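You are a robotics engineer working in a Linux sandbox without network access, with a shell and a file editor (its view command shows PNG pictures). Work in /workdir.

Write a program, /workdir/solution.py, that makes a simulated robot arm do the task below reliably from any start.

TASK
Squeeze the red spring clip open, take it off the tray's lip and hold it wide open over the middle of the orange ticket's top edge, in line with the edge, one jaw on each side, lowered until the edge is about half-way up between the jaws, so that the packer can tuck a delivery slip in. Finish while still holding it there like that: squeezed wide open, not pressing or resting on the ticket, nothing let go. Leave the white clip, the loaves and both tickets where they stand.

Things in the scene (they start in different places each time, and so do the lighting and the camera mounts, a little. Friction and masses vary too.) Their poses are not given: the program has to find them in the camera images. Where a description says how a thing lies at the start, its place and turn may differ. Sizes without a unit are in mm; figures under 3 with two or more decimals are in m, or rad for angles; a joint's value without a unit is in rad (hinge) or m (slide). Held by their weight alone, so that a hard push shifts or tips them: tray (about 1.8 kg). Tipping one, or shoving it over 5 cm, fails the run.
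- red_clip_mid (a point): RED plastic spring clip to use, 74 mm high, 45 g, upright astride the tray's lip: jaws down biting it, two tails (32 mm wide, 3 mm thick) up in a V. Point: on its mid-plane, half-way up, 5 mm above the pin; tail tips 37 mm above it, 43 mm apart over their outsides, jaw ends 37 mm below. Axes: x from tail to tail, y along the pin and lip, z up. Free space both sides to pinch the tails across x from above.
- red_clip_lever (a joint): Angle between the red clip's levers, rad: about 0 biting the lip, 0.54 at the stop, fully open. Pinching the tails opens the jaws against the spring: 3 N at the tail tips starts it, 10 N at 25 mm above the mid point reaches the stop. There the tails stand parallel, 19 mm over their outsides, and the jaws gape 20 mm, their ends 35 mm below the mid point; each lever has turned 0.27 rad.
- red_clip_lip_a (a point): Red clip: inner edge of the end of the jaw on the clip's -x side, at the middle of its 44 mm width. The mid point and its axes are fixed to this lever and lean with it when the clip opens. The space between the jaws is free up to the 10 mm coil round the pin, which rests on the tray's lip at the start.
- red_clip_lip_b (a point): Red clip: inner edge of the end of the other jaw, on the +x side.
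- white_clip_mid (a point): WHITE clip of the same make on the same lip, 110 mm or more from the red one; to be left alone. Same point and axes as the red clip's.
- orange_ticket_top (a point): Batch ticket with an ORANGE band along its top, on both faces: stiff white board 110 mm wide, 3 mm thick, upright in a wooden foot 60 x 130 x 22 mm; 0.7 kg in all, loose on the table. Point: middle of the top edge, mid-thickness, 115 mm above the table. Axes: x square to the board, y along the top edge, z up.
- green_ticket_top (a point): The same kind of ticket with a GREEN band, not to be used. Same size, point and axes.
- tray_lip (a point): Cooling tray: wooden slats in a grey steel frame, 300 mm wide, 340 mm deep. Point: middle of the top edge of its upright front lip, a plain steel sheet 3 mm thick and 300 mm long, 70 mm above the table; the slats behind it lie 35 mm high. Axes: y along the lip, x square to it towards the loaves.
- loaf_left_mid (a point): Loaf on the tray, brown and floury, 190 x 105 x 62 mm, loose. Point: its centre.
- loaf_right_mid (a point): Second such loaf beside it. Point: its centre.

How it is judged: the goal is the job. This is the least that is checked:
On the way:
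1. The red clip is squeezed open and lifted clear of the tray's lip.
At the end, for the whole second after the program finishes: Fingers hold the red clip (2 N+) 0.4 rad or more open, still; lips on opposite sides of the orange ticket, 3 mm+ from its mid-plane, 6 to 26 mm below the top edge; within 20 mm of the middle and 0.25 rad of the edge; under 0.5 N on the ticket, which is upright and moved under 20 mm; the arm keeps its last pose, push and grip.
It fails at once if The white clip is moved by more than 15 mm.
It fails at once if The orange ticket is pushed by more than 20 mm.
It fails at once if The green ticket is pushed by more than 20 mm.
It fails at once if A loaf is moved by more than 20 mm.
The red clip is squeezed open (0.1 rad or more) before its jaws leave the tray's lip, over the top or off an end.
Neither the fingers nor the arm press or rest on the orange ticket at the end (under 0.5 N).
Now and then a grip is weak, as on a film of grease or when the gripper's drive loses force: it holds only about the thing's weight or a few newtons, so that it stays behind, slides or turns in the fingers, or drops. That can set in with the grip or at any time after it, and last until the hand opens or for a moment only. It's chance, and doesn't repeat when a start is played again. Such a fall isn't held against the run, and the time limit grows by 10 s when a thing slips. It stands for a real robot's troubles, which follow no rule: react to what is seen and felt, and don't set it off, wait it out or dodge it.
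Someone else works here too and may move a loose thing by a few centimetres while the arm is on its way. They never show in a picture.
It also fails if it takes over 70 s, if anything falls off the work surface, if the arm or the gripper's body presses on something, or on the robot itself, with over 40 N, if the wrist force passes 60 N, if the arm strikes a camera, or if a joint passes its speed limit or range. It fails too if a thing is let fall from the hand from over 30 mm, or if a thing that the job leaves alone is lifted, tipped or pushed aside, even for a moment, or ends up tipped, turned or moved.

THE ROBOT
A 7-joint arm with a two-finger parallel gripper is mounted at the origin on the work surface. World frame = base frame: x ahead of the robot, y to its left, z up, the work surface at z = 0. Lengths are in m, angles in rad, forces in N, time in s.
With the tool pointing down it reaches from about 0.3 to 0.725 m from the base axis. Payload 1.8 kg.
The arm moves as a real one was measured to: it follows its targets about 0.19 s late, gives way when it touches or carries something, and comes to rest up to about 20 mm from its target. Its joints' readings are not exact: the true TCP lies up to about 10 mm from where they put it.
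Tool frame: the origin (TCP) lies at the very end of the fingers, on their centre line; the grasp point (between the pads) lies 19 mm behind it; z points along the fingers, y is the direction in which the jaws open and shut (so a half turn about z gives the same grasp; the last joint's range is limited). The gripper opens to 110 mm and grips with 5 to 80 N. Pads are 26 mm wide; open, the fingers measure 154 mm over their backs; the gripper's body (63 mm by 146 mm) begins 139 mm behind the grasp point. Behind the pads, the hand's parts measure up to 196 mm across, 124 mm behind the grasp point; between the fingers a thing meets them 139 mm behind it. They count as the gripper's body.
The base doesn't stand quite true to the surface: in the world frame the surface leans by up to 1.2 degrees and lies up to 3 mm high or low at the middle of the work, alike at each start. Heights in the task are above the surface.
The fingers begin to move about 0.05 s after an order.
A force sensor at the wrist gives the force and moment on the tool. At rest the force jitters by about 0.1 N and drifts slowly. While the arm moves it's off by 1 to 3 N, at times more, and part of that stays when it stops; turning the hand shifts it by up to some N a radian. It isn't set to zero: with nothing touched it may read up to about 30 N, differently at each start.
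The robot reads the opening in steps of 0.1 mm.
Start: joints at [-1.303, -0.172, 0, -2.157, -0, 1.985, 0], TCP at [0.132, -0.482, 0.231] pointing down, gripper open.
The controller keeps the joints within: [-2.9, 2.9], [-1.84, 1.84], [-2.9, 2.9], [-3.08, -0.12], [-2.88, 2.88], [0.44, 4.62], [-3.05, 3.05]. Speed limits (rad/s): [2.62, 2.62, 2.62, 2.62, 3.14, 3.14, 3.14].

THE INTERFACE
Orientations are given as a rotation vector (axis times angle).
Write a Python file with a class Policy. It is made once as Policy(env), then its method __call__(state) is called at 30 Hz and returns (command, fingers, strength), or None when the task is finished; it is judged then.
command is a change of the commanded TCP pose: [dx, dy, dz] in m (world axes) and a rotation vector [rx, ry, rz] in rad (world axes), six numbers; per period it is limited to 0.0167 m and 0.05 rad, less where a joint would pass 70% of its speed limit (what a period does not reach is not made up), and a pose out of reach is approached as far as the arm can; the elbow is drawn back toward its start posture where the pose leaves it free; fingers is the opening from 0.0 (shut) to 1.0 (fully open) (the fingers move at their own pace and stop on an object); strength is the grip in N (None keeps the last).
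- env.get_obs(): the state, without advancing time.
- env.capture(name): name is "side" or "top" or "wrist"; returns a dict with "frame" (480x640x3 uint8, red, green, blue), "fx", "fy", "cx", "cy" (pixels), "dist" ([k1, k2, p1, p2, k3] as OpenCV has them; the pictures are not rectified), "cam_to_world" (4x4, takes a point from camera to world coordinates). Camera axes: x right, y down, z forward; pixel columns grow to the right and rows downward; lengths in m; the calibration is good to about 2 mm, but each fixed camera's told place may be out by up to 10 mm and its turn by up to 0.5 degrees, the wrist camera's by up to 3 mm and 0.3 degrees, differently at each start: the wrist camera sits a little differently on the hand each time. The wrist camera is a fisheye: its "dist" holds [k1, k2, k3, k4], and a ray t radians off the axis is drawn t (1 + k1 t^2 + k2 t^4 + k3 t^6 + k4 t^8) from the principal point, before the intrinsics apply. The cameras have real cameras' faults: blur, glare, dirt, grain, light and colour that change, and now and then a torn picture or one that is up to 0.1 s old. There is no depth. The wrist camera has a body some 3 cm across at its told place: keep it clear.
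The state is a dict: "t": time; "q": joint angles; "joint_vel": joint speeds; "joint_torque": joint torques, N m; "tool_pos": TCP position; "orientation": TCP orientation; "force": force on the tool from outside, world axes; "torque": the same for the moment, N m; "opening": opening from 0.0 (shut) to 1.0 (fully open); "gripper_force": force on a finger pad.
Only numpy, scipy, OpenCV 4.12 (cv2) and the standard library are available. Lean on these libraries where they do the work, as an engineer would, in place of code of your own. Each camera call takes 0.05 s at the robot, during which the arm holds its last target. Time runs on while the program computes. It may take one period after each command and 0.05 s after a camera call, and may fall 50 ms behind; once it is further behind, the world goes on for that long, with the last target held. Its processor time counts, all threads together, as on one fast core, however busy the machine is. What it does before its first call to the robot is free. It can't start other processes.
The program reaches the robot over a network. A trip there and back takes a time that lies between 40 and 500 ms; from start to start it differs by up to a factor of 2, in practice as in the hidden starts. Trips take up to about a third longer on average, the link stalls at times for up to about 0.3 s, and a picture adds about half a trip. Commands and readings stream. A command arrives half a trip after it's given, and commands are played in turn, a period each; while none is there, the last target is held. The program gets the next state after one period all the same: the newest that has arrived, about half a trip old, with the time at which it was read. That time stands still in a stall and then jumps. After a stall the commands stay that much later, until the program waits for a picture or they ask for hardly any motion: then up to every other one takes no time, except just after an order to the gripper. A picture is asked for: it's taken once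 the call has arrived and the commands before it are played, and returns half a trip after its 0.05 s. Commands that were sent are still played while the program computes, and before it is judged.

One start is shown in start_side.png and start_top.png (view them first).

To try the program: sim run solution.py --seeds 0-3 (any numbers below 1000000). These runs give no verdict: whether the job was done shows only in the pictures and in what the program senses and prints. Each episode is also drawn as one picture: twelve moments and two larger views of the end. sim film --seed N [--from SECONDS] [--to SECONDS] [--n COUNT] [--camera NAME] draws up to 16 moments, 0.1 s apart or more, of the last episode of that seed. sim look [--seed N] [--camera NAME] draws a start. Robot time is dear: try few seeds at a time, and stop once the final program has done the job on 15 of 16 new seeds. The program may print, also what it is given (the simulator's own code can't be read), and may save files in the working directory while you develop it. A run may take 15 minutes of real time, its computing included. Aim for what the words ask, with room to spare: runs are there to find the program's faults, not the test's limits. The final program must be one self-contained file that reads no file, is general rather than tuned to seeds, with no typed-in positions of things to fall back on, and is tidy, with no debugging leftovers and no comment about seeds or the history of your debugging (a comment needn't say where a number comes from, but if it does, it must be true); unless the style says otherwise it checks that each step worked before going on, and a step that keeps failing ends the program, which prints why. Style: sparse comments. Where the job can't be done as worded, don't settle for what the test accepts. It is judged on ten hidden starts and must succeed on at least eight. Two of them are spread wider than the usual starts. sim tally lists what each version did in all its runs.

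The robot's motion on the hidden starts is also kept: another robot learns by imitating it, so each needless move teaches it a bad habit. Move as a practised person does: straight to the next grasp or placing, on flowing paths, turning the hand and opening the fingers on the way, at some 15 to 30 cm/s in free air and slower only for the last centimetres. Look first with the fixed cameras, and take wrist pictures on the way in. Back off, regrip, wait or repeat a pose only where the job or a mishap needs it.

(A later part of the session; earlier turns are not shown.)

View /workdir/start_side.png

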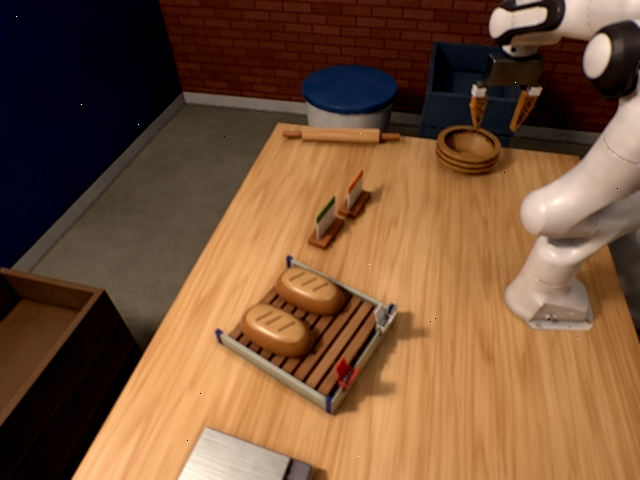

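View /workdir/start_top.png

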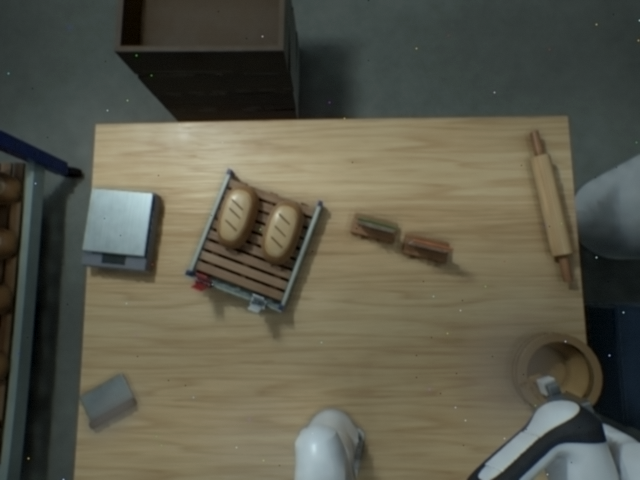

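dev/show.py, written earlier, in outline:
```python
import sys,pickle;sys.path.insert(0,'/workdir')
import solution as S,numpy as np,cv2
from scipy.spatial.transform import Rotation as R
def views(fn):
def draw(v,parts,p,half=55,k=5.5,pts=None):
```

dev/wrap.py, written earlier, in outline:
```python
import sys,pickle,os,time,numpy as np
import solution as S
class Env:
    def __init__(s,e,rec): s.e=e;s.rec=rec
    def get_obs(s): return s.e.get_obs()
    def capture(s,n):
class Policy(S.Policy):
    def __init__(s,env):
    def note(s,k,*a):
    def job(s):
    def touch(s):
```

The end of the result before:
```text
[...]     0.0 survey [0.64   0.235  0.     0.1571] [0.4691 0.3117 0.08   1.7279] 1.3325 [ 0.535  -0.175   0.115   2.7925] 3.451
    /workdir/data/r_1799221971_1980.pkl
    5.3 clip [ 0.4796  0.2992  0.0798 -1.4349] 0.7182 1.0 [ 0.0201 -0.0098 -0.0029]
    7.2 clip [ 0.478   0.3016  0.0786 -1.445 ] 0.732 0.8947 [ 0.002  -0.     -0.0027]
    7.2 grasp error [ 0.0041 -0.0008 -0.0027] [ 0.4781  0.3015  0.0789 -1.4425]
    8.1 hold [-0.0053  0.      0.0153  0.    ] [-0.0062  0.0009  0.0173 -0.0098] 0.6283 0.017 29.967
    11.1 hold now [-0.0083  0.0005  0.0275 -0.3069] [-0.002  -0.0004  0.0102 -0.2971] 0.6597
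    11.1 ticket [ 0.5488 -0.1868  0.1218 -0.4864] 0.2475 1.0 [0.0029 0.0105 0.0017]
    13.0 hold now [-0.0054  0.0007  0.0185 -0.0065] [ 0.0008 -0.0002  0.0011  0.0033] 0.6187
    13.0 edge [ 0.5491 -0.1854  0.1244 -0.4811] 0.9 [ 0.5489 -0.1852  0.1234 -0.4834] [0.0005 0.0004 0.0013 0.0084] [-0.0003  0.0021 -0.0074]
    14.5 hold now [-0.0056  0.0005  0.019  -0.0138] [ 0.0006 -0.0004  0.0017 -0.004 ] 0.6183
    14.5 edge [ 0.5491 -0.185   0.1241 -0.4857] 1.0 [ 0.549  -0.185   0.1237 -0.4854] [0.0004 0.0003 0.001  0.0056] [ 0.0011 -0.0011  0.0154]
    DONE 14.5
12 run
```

```bash
cd /workdir; python3 dev/show.py ticket,edge data/r_1799221937_368336.pkl data/r_1799221937_920029.pkl data/r_1799221937_727832.pkl; cat > dev/h2.py <<'E'
from show import *
ims=[]
for fn in sys.argv[1:]:
    for k,v,a in views(fn):
        if k.startswith('hold'): ims.append(cv2.resize(v.frame[218:298,295:365,::-1],None,fx=5,fy=5,interpolation=cv2.INTER_CUBIC))
sheet(ims,4,'pics/b.png')
E
python3 dev/h2.py data/r_1799221953_236979.pkl data/r_1799221953_145341.pkl data/r_1799221968_897849.pkl data/r_1799221970_753960.pkl  data/r_1799221937_727832.pkl
```

View /workdir/pics/a.png

View /workdir/pics/b.png

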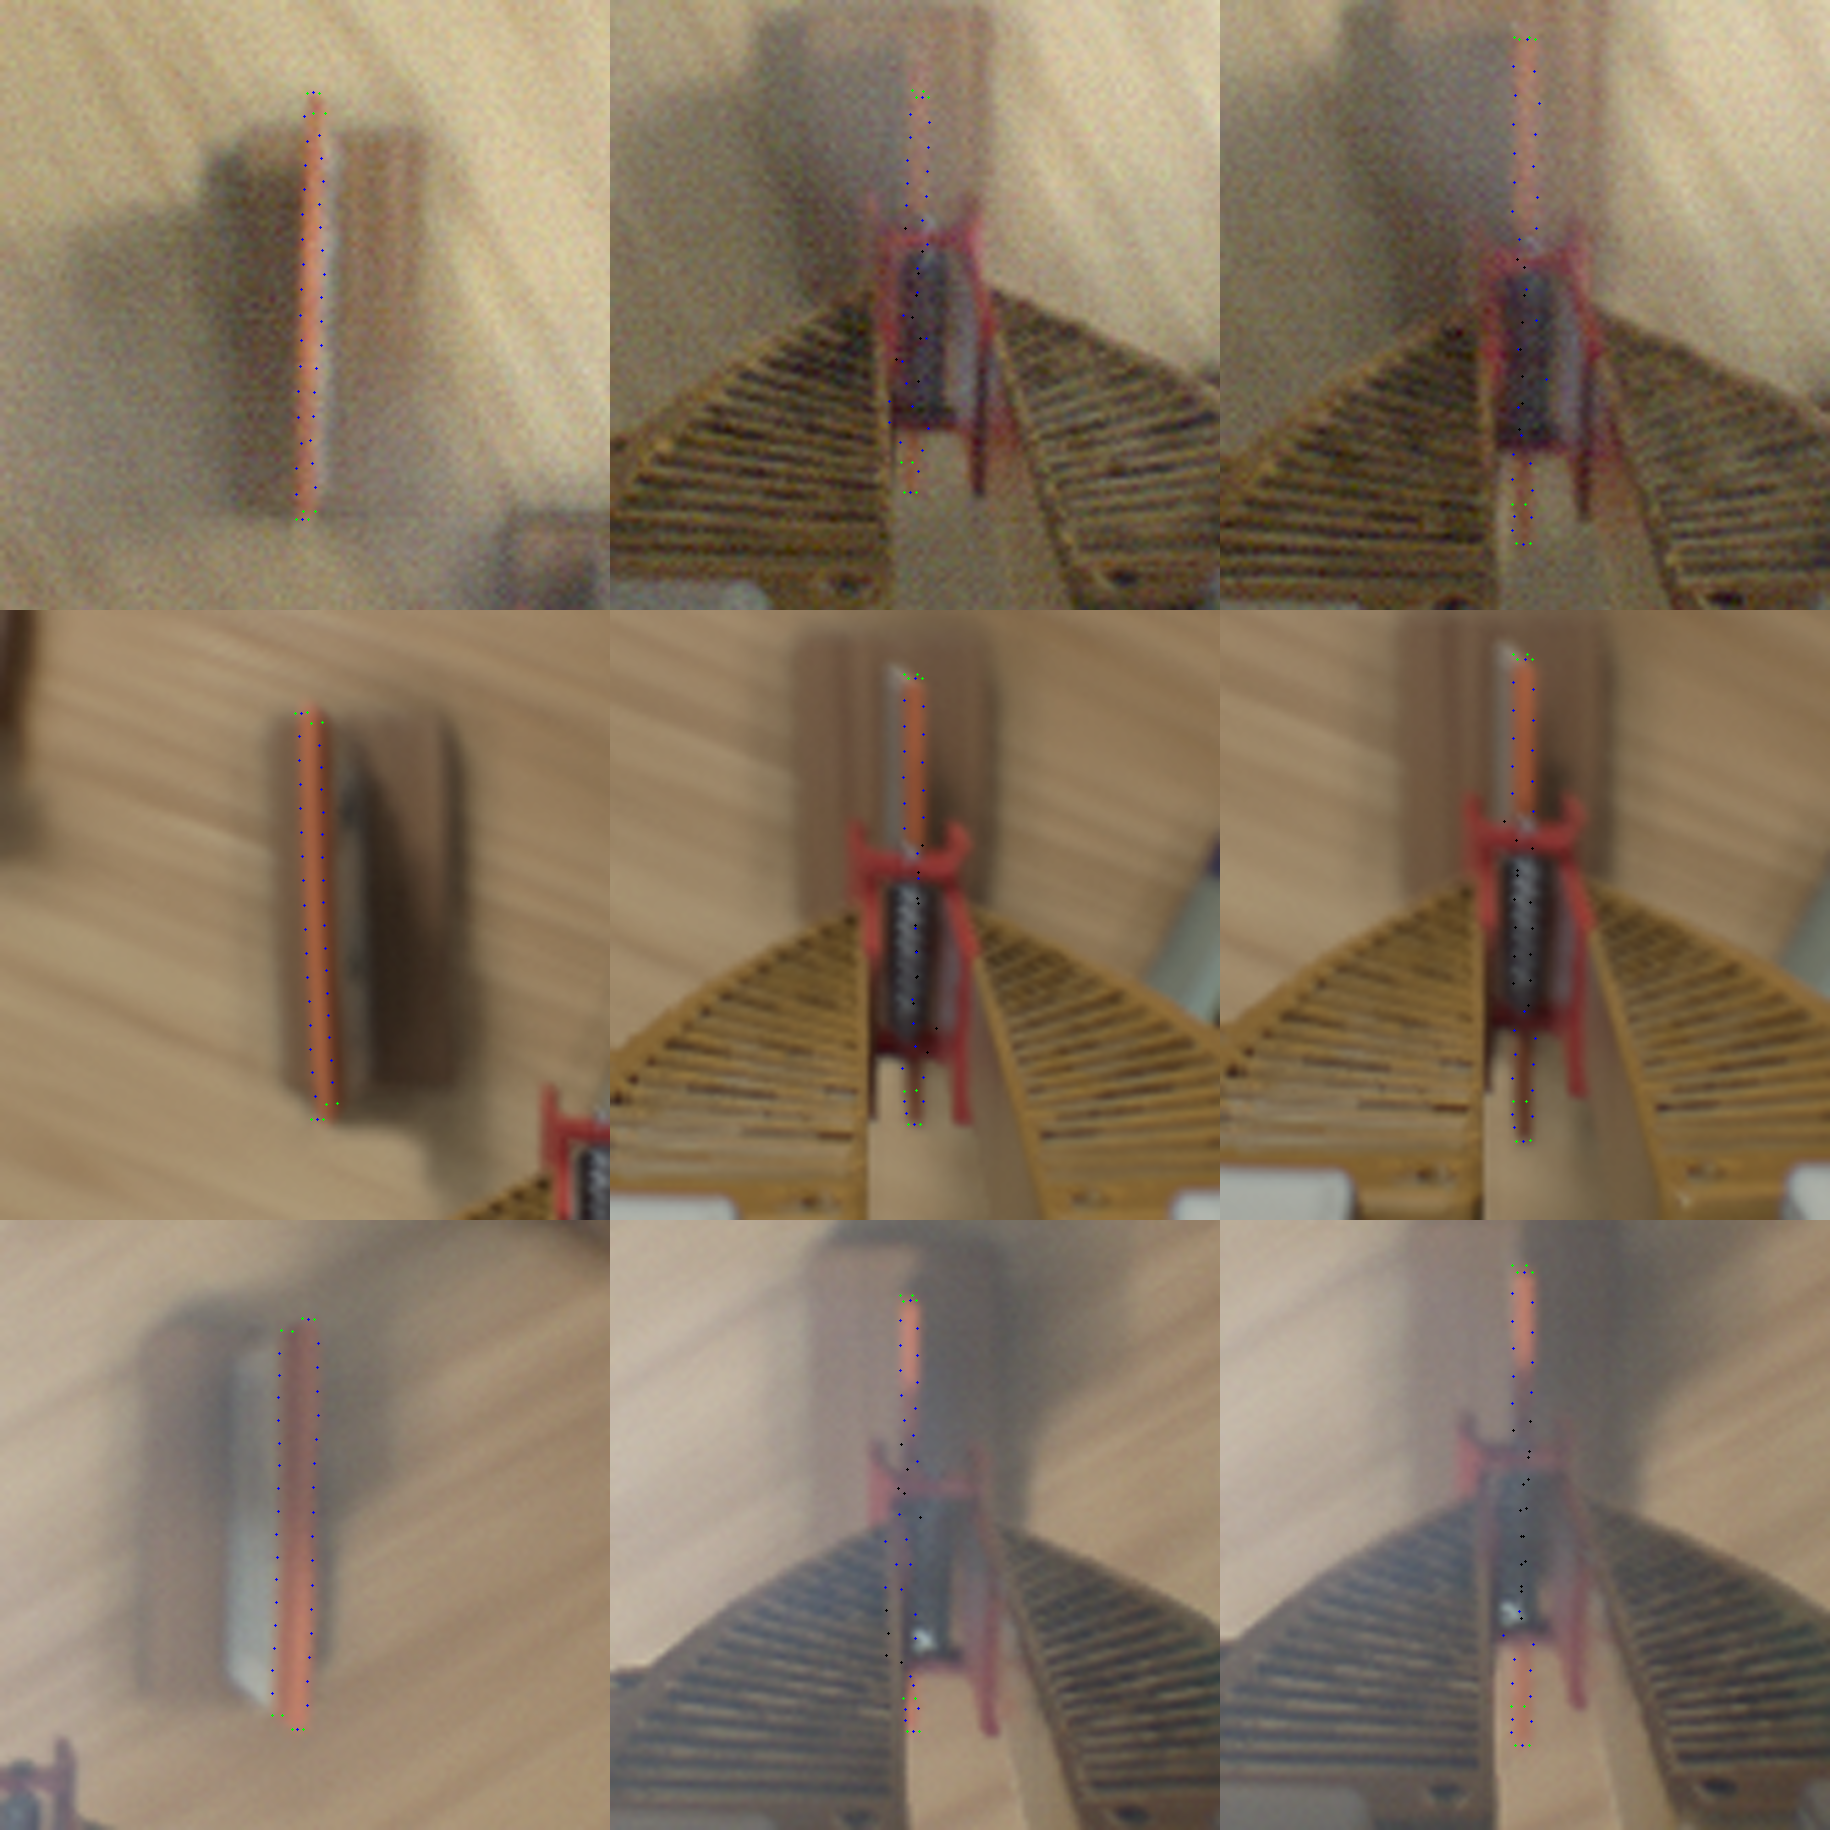

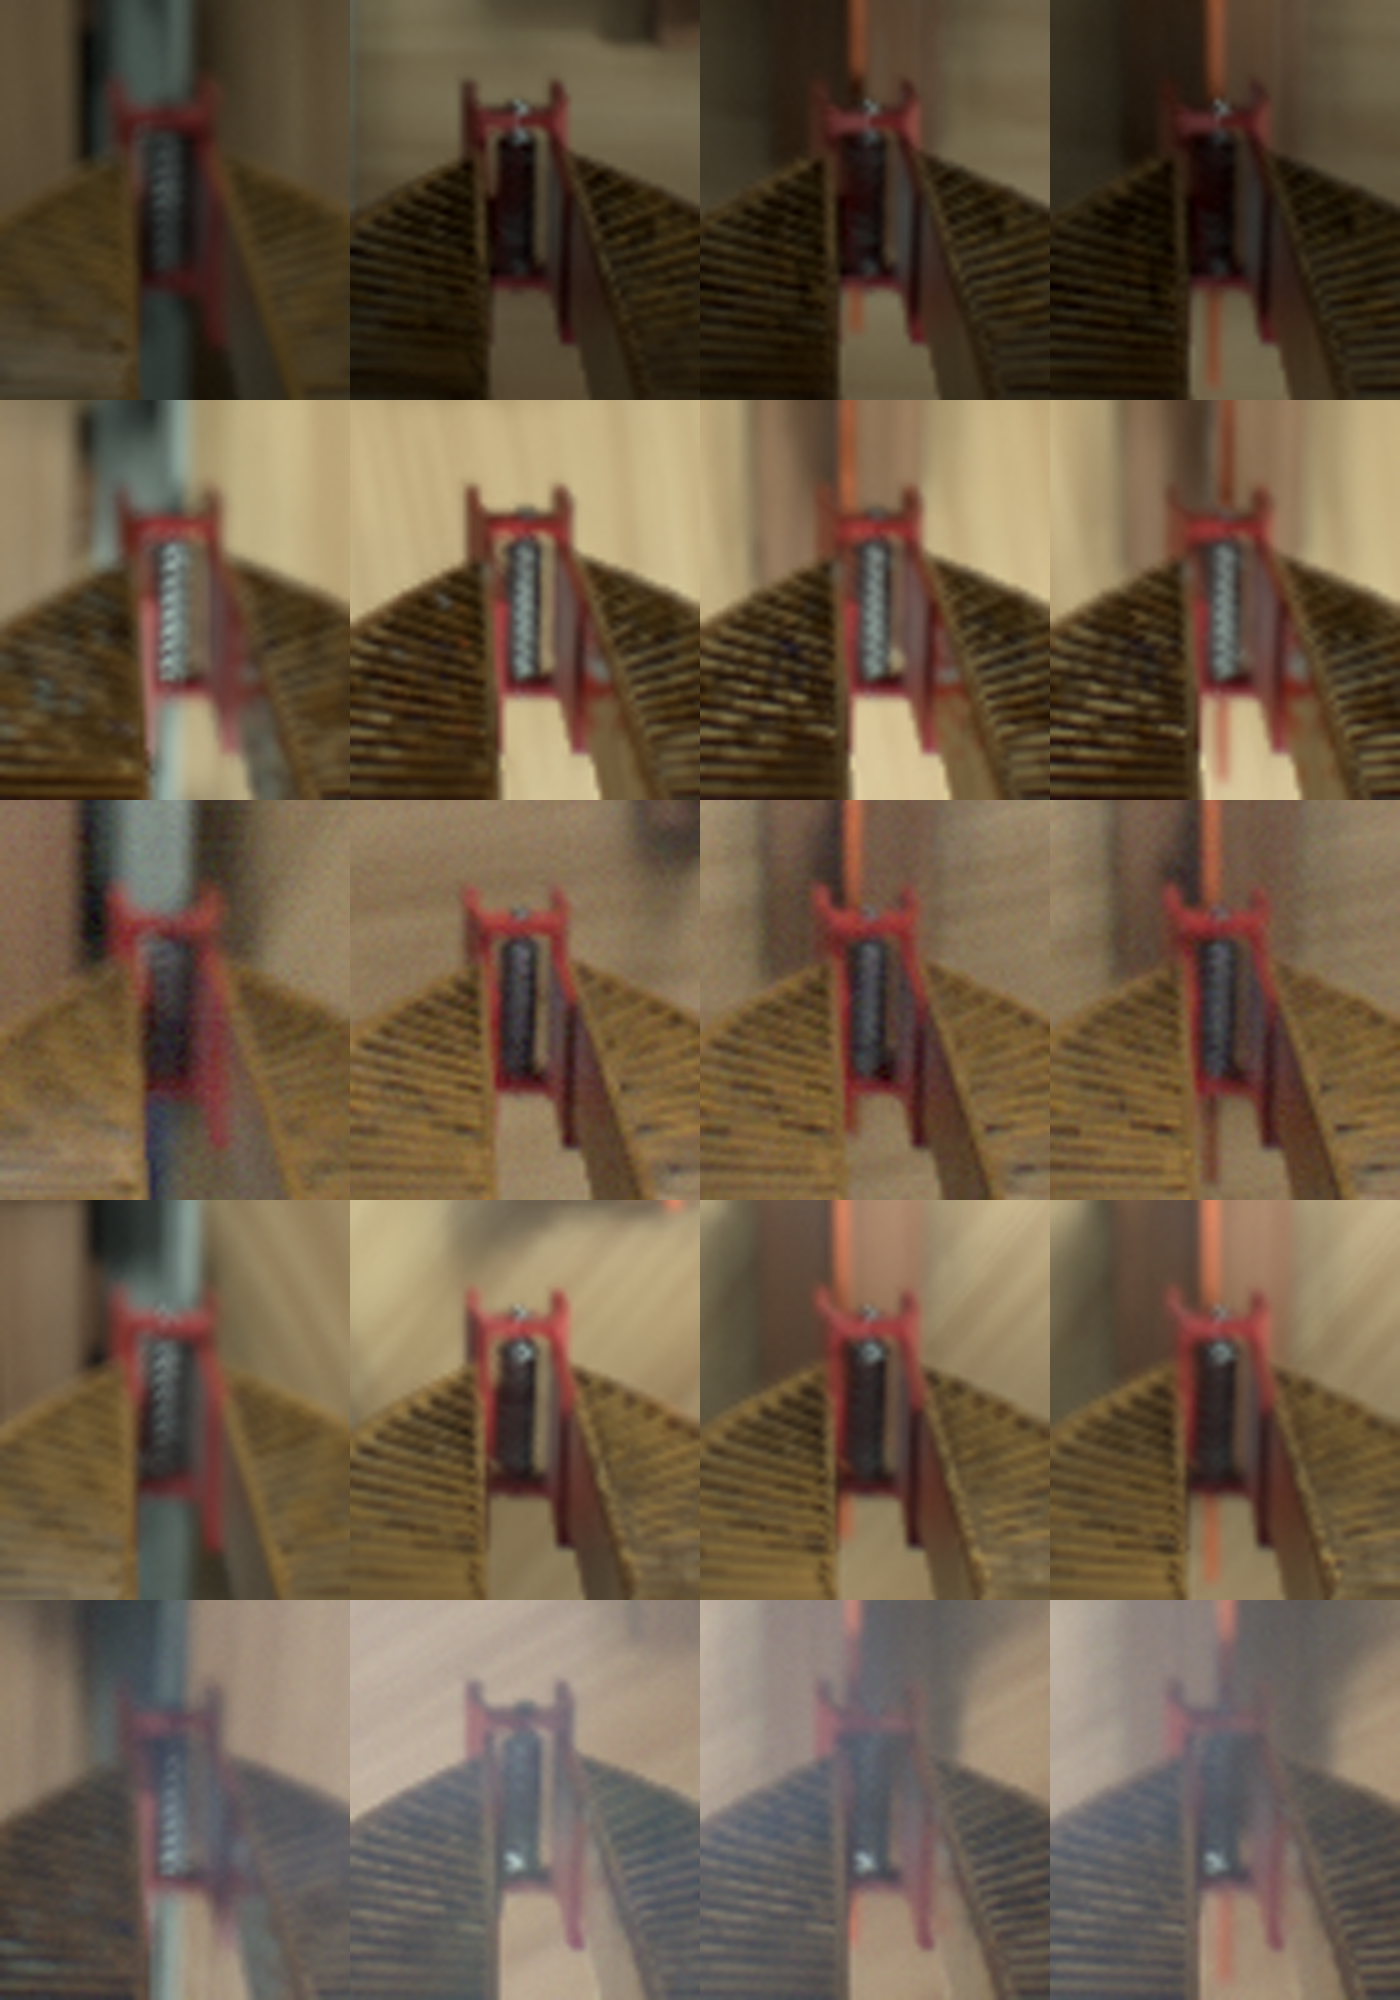

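```bash
cd /workdir; cat > dev/stat.py <<'E'
from show import *
import glob
X=[];Z=[];ID=[]
for n,fn in enumerate(sorted(glob.glob('data/r_*'))):
    rec,log=pickle.load(open(fn,'rb'));g=np.array([l[0]['opening']*110 for l in log]);f=np.array([l[0]['gripper_force'] for l in log]);i=np.argmax(f>29)
    print(fn[-12:],'gap %.1f-%.1f force %.1f-%.1f'%(g[i+3:].min(),g[i+3:].max(),f[i+3:].min(),f[i+3:].max()))
    if n<6: continue
    c=[r[1] for r in rec if r[0]=='clip'][-1];t=np.median([r[1] for r in rec if r[0] in('ticket','edge')],0)
    X.append([t[0]-c[0],t[1]-c[1]]);Z.append(t[2]-c[2]-.035);ID.append((c[2],t[2]))
X=np.array(X);Z=np.array(Z)
for A in (X,np.c_[X,np.ones(len(X))]):
    b=np.linalg.lstsq(A,Z,rcond=None)[0];print(b,(Z-A@b)*1e3)
print(np.mean(ID,0),np.std(ID,0))
E
mv dev/stat.py dev/stats1.py; python3 dev/stats1.py
```

```text
4_202487.pkl gap 17.2-17.3 force 29.8-29.9
4_651371.pkl gap 17.3-17.3 force 29.9-29.9
2_111013.pkl gap 17.1-17.1 force 30.0-30.0
2_371992.pkl gap 17.4-17.4 force 29.9-29.9
2_774541.pkl gap 17.4-17.4 force 29.9-29.9
2_973745.pkl gap 17.1-17.1 force 30.0-30.0
7_368336.pkl gap 17.4-17.4 force 30.0-30.0
7_691861.pkl gap 17.4-17.4 force 29.9-29.9
7_727832.pkl gap 17.4-17.4 force 29.8-29.8
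7_920029.pkl gap 17.3-17.3 force 29.9-29.9
1_672867.pkl gap 17.4-17.4 force 30.0-30.0
2_618743.pkl gap 17.4-17.4 force 29.9-29.9
3_145341.pkl gap 17.5-17.5 force 29.7-29.7
3_236979.pkl gap 17.0-17.0 force 30.0-30.0
8_897849.pkl gap 17.0-17.1 force 30.0-30.0
9_497955.pkl gap 17.4-17.4 force 29.7-29.7
0_753960.pkl gap 16.9-16.9 force 30.0-30.0
971_1980.pkl gap 17.0-17.0 force 30.0-30.0
[-0.0114 -0.0217] [-0.8795 -0.1084 -0.9344  5.446  -0.6006  1.6203 -0.9514 -0.8052 -0.847  -2.262   1.2624  0.7608]
[-0.0184 -0.0133  0.0038] [-2.2109  0.1565 -1.2358  4.5227 -1.0108  1.8755 -0.4535 -1.138  -0.7881 -1.2445  0.0242  1.5027]
[0.0792 0.123 ] [0.0032 0.0024]
```

```bash
cd /workdir; cat > dev/drop.py <<'E'
import sys;sys.path.insert(0,'/workdir/dev')
from wrap import *
import wrap
class Policy(wrap.Policy):
    def job(s):
        A=s.arm;s.survey();yield from s.reach_clip();yield from s.squeeze()
        A.lead(S.held_points(S.JAW_ENDS,s.hold)[0,0]);R=A.goal_rot;g=A.goal.copy()
        spot=g-S.heading(s.clip.pose[3]+np.pi/2)*.1;spot[2]=s.clip.pose[2]-.08-.002
        yield from A.move([g+S.UP*.06,spot+S.UP*.1,spot],R,.2,.04,braking=2);yield from A.stay(.6);print(A.state['force'],A.pos,spot)
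        for x in np.linspace(.017,.076,20):
            A.fingers=x/.11;yield A.step(A.goal,R)
        yield from A.stay(.8);s.look();s.env.capture('side')
        s.clip.pose[:3]=spot+S.UP*.039;s.see_clip();yield from s.squeeze()
        yield from A.move([spot+S.UP*.16],R);yield from A.stay(.4)
        A.fingers=.7;yield from A.stay(2);s.look();s.env.capture('side');print('end')
E
sim run dev/drop.py --seeds 2,5,6 | grep -v "drawn\|printed" | cut -c1-170
```

```text
seed 2: ran (19.18 s, 0.5 s of it while the program computed)
  peaks (forces smoothed over 0.04 s; joint_speed as a share of its limit): {'wrist_N': 8.91, 'joint_speed': 0.26}
    0.0 survey [0.675  0.225  0.     0.1047] [0.5239 0.1454 0.08   1.6755] 1.191 [ 0.56   -0.25    0.115   2.2689] 3.9394
    /workdir/data/r_1799222118_999935.pkl
    4.9 clip [ 0.5115  0.139   0.0801 -1.4693] 0.4899 1.0 [ 0.0115 -0.0152 -0.0003]
    6.7 clip [ 0.5111  0.1408  0.0806 -1.4696] 0.4594 0.9744 [ 0.0006 -0.0021 -0.0021]
    6.7 grasp error [ 0.0017  0.0007 -0.0023] [ 0.5111  0.1408  0.0806 -1.4694]
    7.6 hold [-0.0022  0.      0.0162  0.    ] [-0.0016  0.      0.0161 -0.0527] 0.5198 0.0173 29.8854
    [ -0.9513  -4.5769 -13.2938] [0.4099 0.1287 0.0017] [ 0.4118  0.1305 -0.0014]
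    12.7 clip [ 0.411   0.1306  0.0399 -1.4687] 0.4416 0.8718 [-0.0002 -0.0001  0.0001]
    13.6 hold [-0.0008  0.      0.0121  0.    ] [-0.0022  0.0019  0.0158  0.0331] 0.4587 0.0173 29.9214
    end
seed 5: ran (18.76 s, 0.5 s of it while the program computed)
  peaks (forces smoothed over 0.04 s; joint_speed as a share of its limit): {'wrist_N': 9.07, 'joint_speed': 0.31}
    0.0 survey [ 0.695   0.165   0.     -0.3665] [0.5212 0.1542 0.08   1.2043] 1.7952 [ 0.585 -0.15   0.115  2.618] 2.3922
    /workdir/data/r_1799222118_719605.pkl
    5.0 clip [ 0.517   0.1519  0.074  -1.9141] 0.7394 1.0 [ 0.0138 -0.0095 -0.0039]
    6.7 clip [ 0.516   0.1547  0.0754 -1.923 ] 0.7499 0.9474 [ 0.001  -0.0014 -0.0029]
    6.7 grasp error [ 0.0029 -0.0009 -0.0018] [ 0.516   0.1547  0.0754 -1.921 ]
    7.6 hold [-0.0032  0.      0.015   0.    ] [-0.0034  0.0023  0.0146 -0.0218] 0.6376 0.0173 29.9604
    [  2.8922 -12.8535  -0.7668] [ 0.4197  0.1899 -0.0039] [ 0.422   0.1901 -0.0066]
    12.4 clip [ 0.4216  0.1879  0.0384 -1.9389] 0.7952 0.8205 [-0.001   0.0007 -0.0002]
    13.3 hold [0.0012 0.     0.0096 0.    ] [-0.0025  0.0016  0.0132  0.0065] 0.5465 0.0174 29.8817
    end
seed 6: ran (20.48 s, 0.49 s of it while the program computed)
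  peaks (forces smoothed over 0.04 s; joint_speed as a share of its limit): {'wrist_N': 7.78, 'joint_speed': 0.27}
    0.0 survey [0.67   0.215  0.     0.3142] [0.5532 0.0891 0.08   1.885 ] 1.3988 [ 0.485  -0.27    0.115   1.0472] 3.5802
    /workdir/data/r_1799222118_755029.pkl
    5.0 clip [ 0.5484  0.0813  0.0665 -1.2318] 0.4175 1.0 [ 0.0116 -0.0177  0.0016]
    6.9 clip [ 0.5478  0.0819  0.0794 -1.2452] 0.6063 0.925 [-0.0005 -0.0018 -0.0022]
    6.9 grasp error [0.0024 0.0006 0.0073] [ 0.5476  0.0821  0.0781 -1.2423]
    8.6 hold [-0.0008  0.      0.0116  0.    ] [-0.0013  0.0022  0.0094 -0.0458] 0.4311 0.0174 29.988
    [-6.1811 14.0774  2.3633] [ 0.4473  0.0496 -0.0008] [ 0.4504  0.0504 -0.0039]
    13.7 clip [ 0.4496  0.0485  0.0425 -1.2518] 0.6512 0.7561 [-0.0001  0.0002  0.0004]
    14.9 hold [-0.0015  0.      0.0053  0.    ] [-0.0023  0.003   0.0089  0.0471] 0.4386 0.0175 29.5624
    end
3 run
```

```bash
cd /workdir; cat > dev/last.py <<'E'
import sys,pickle,cv2,numpy as np
ims=[]
for fn in sys.argv[1:]:
    rec,log=pickle.load(open(fn,'rb'));W=[r[2]['frame'] for r in rec if r[0]=='shot' and r[1]=='wrist']
    ims.append(np.hstack([cv2.resize(f[170:310,250:400,::-1],None,fx=4,fy=4,interpolation=cv2.INTER_CUBIC) for f in W[-3:]]))
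cv2.imwrite('pics/a.png',np.vstack(ims))
E
python3 dev/last.py data/r_1799222118*
```

View /workdir/pics/a.png

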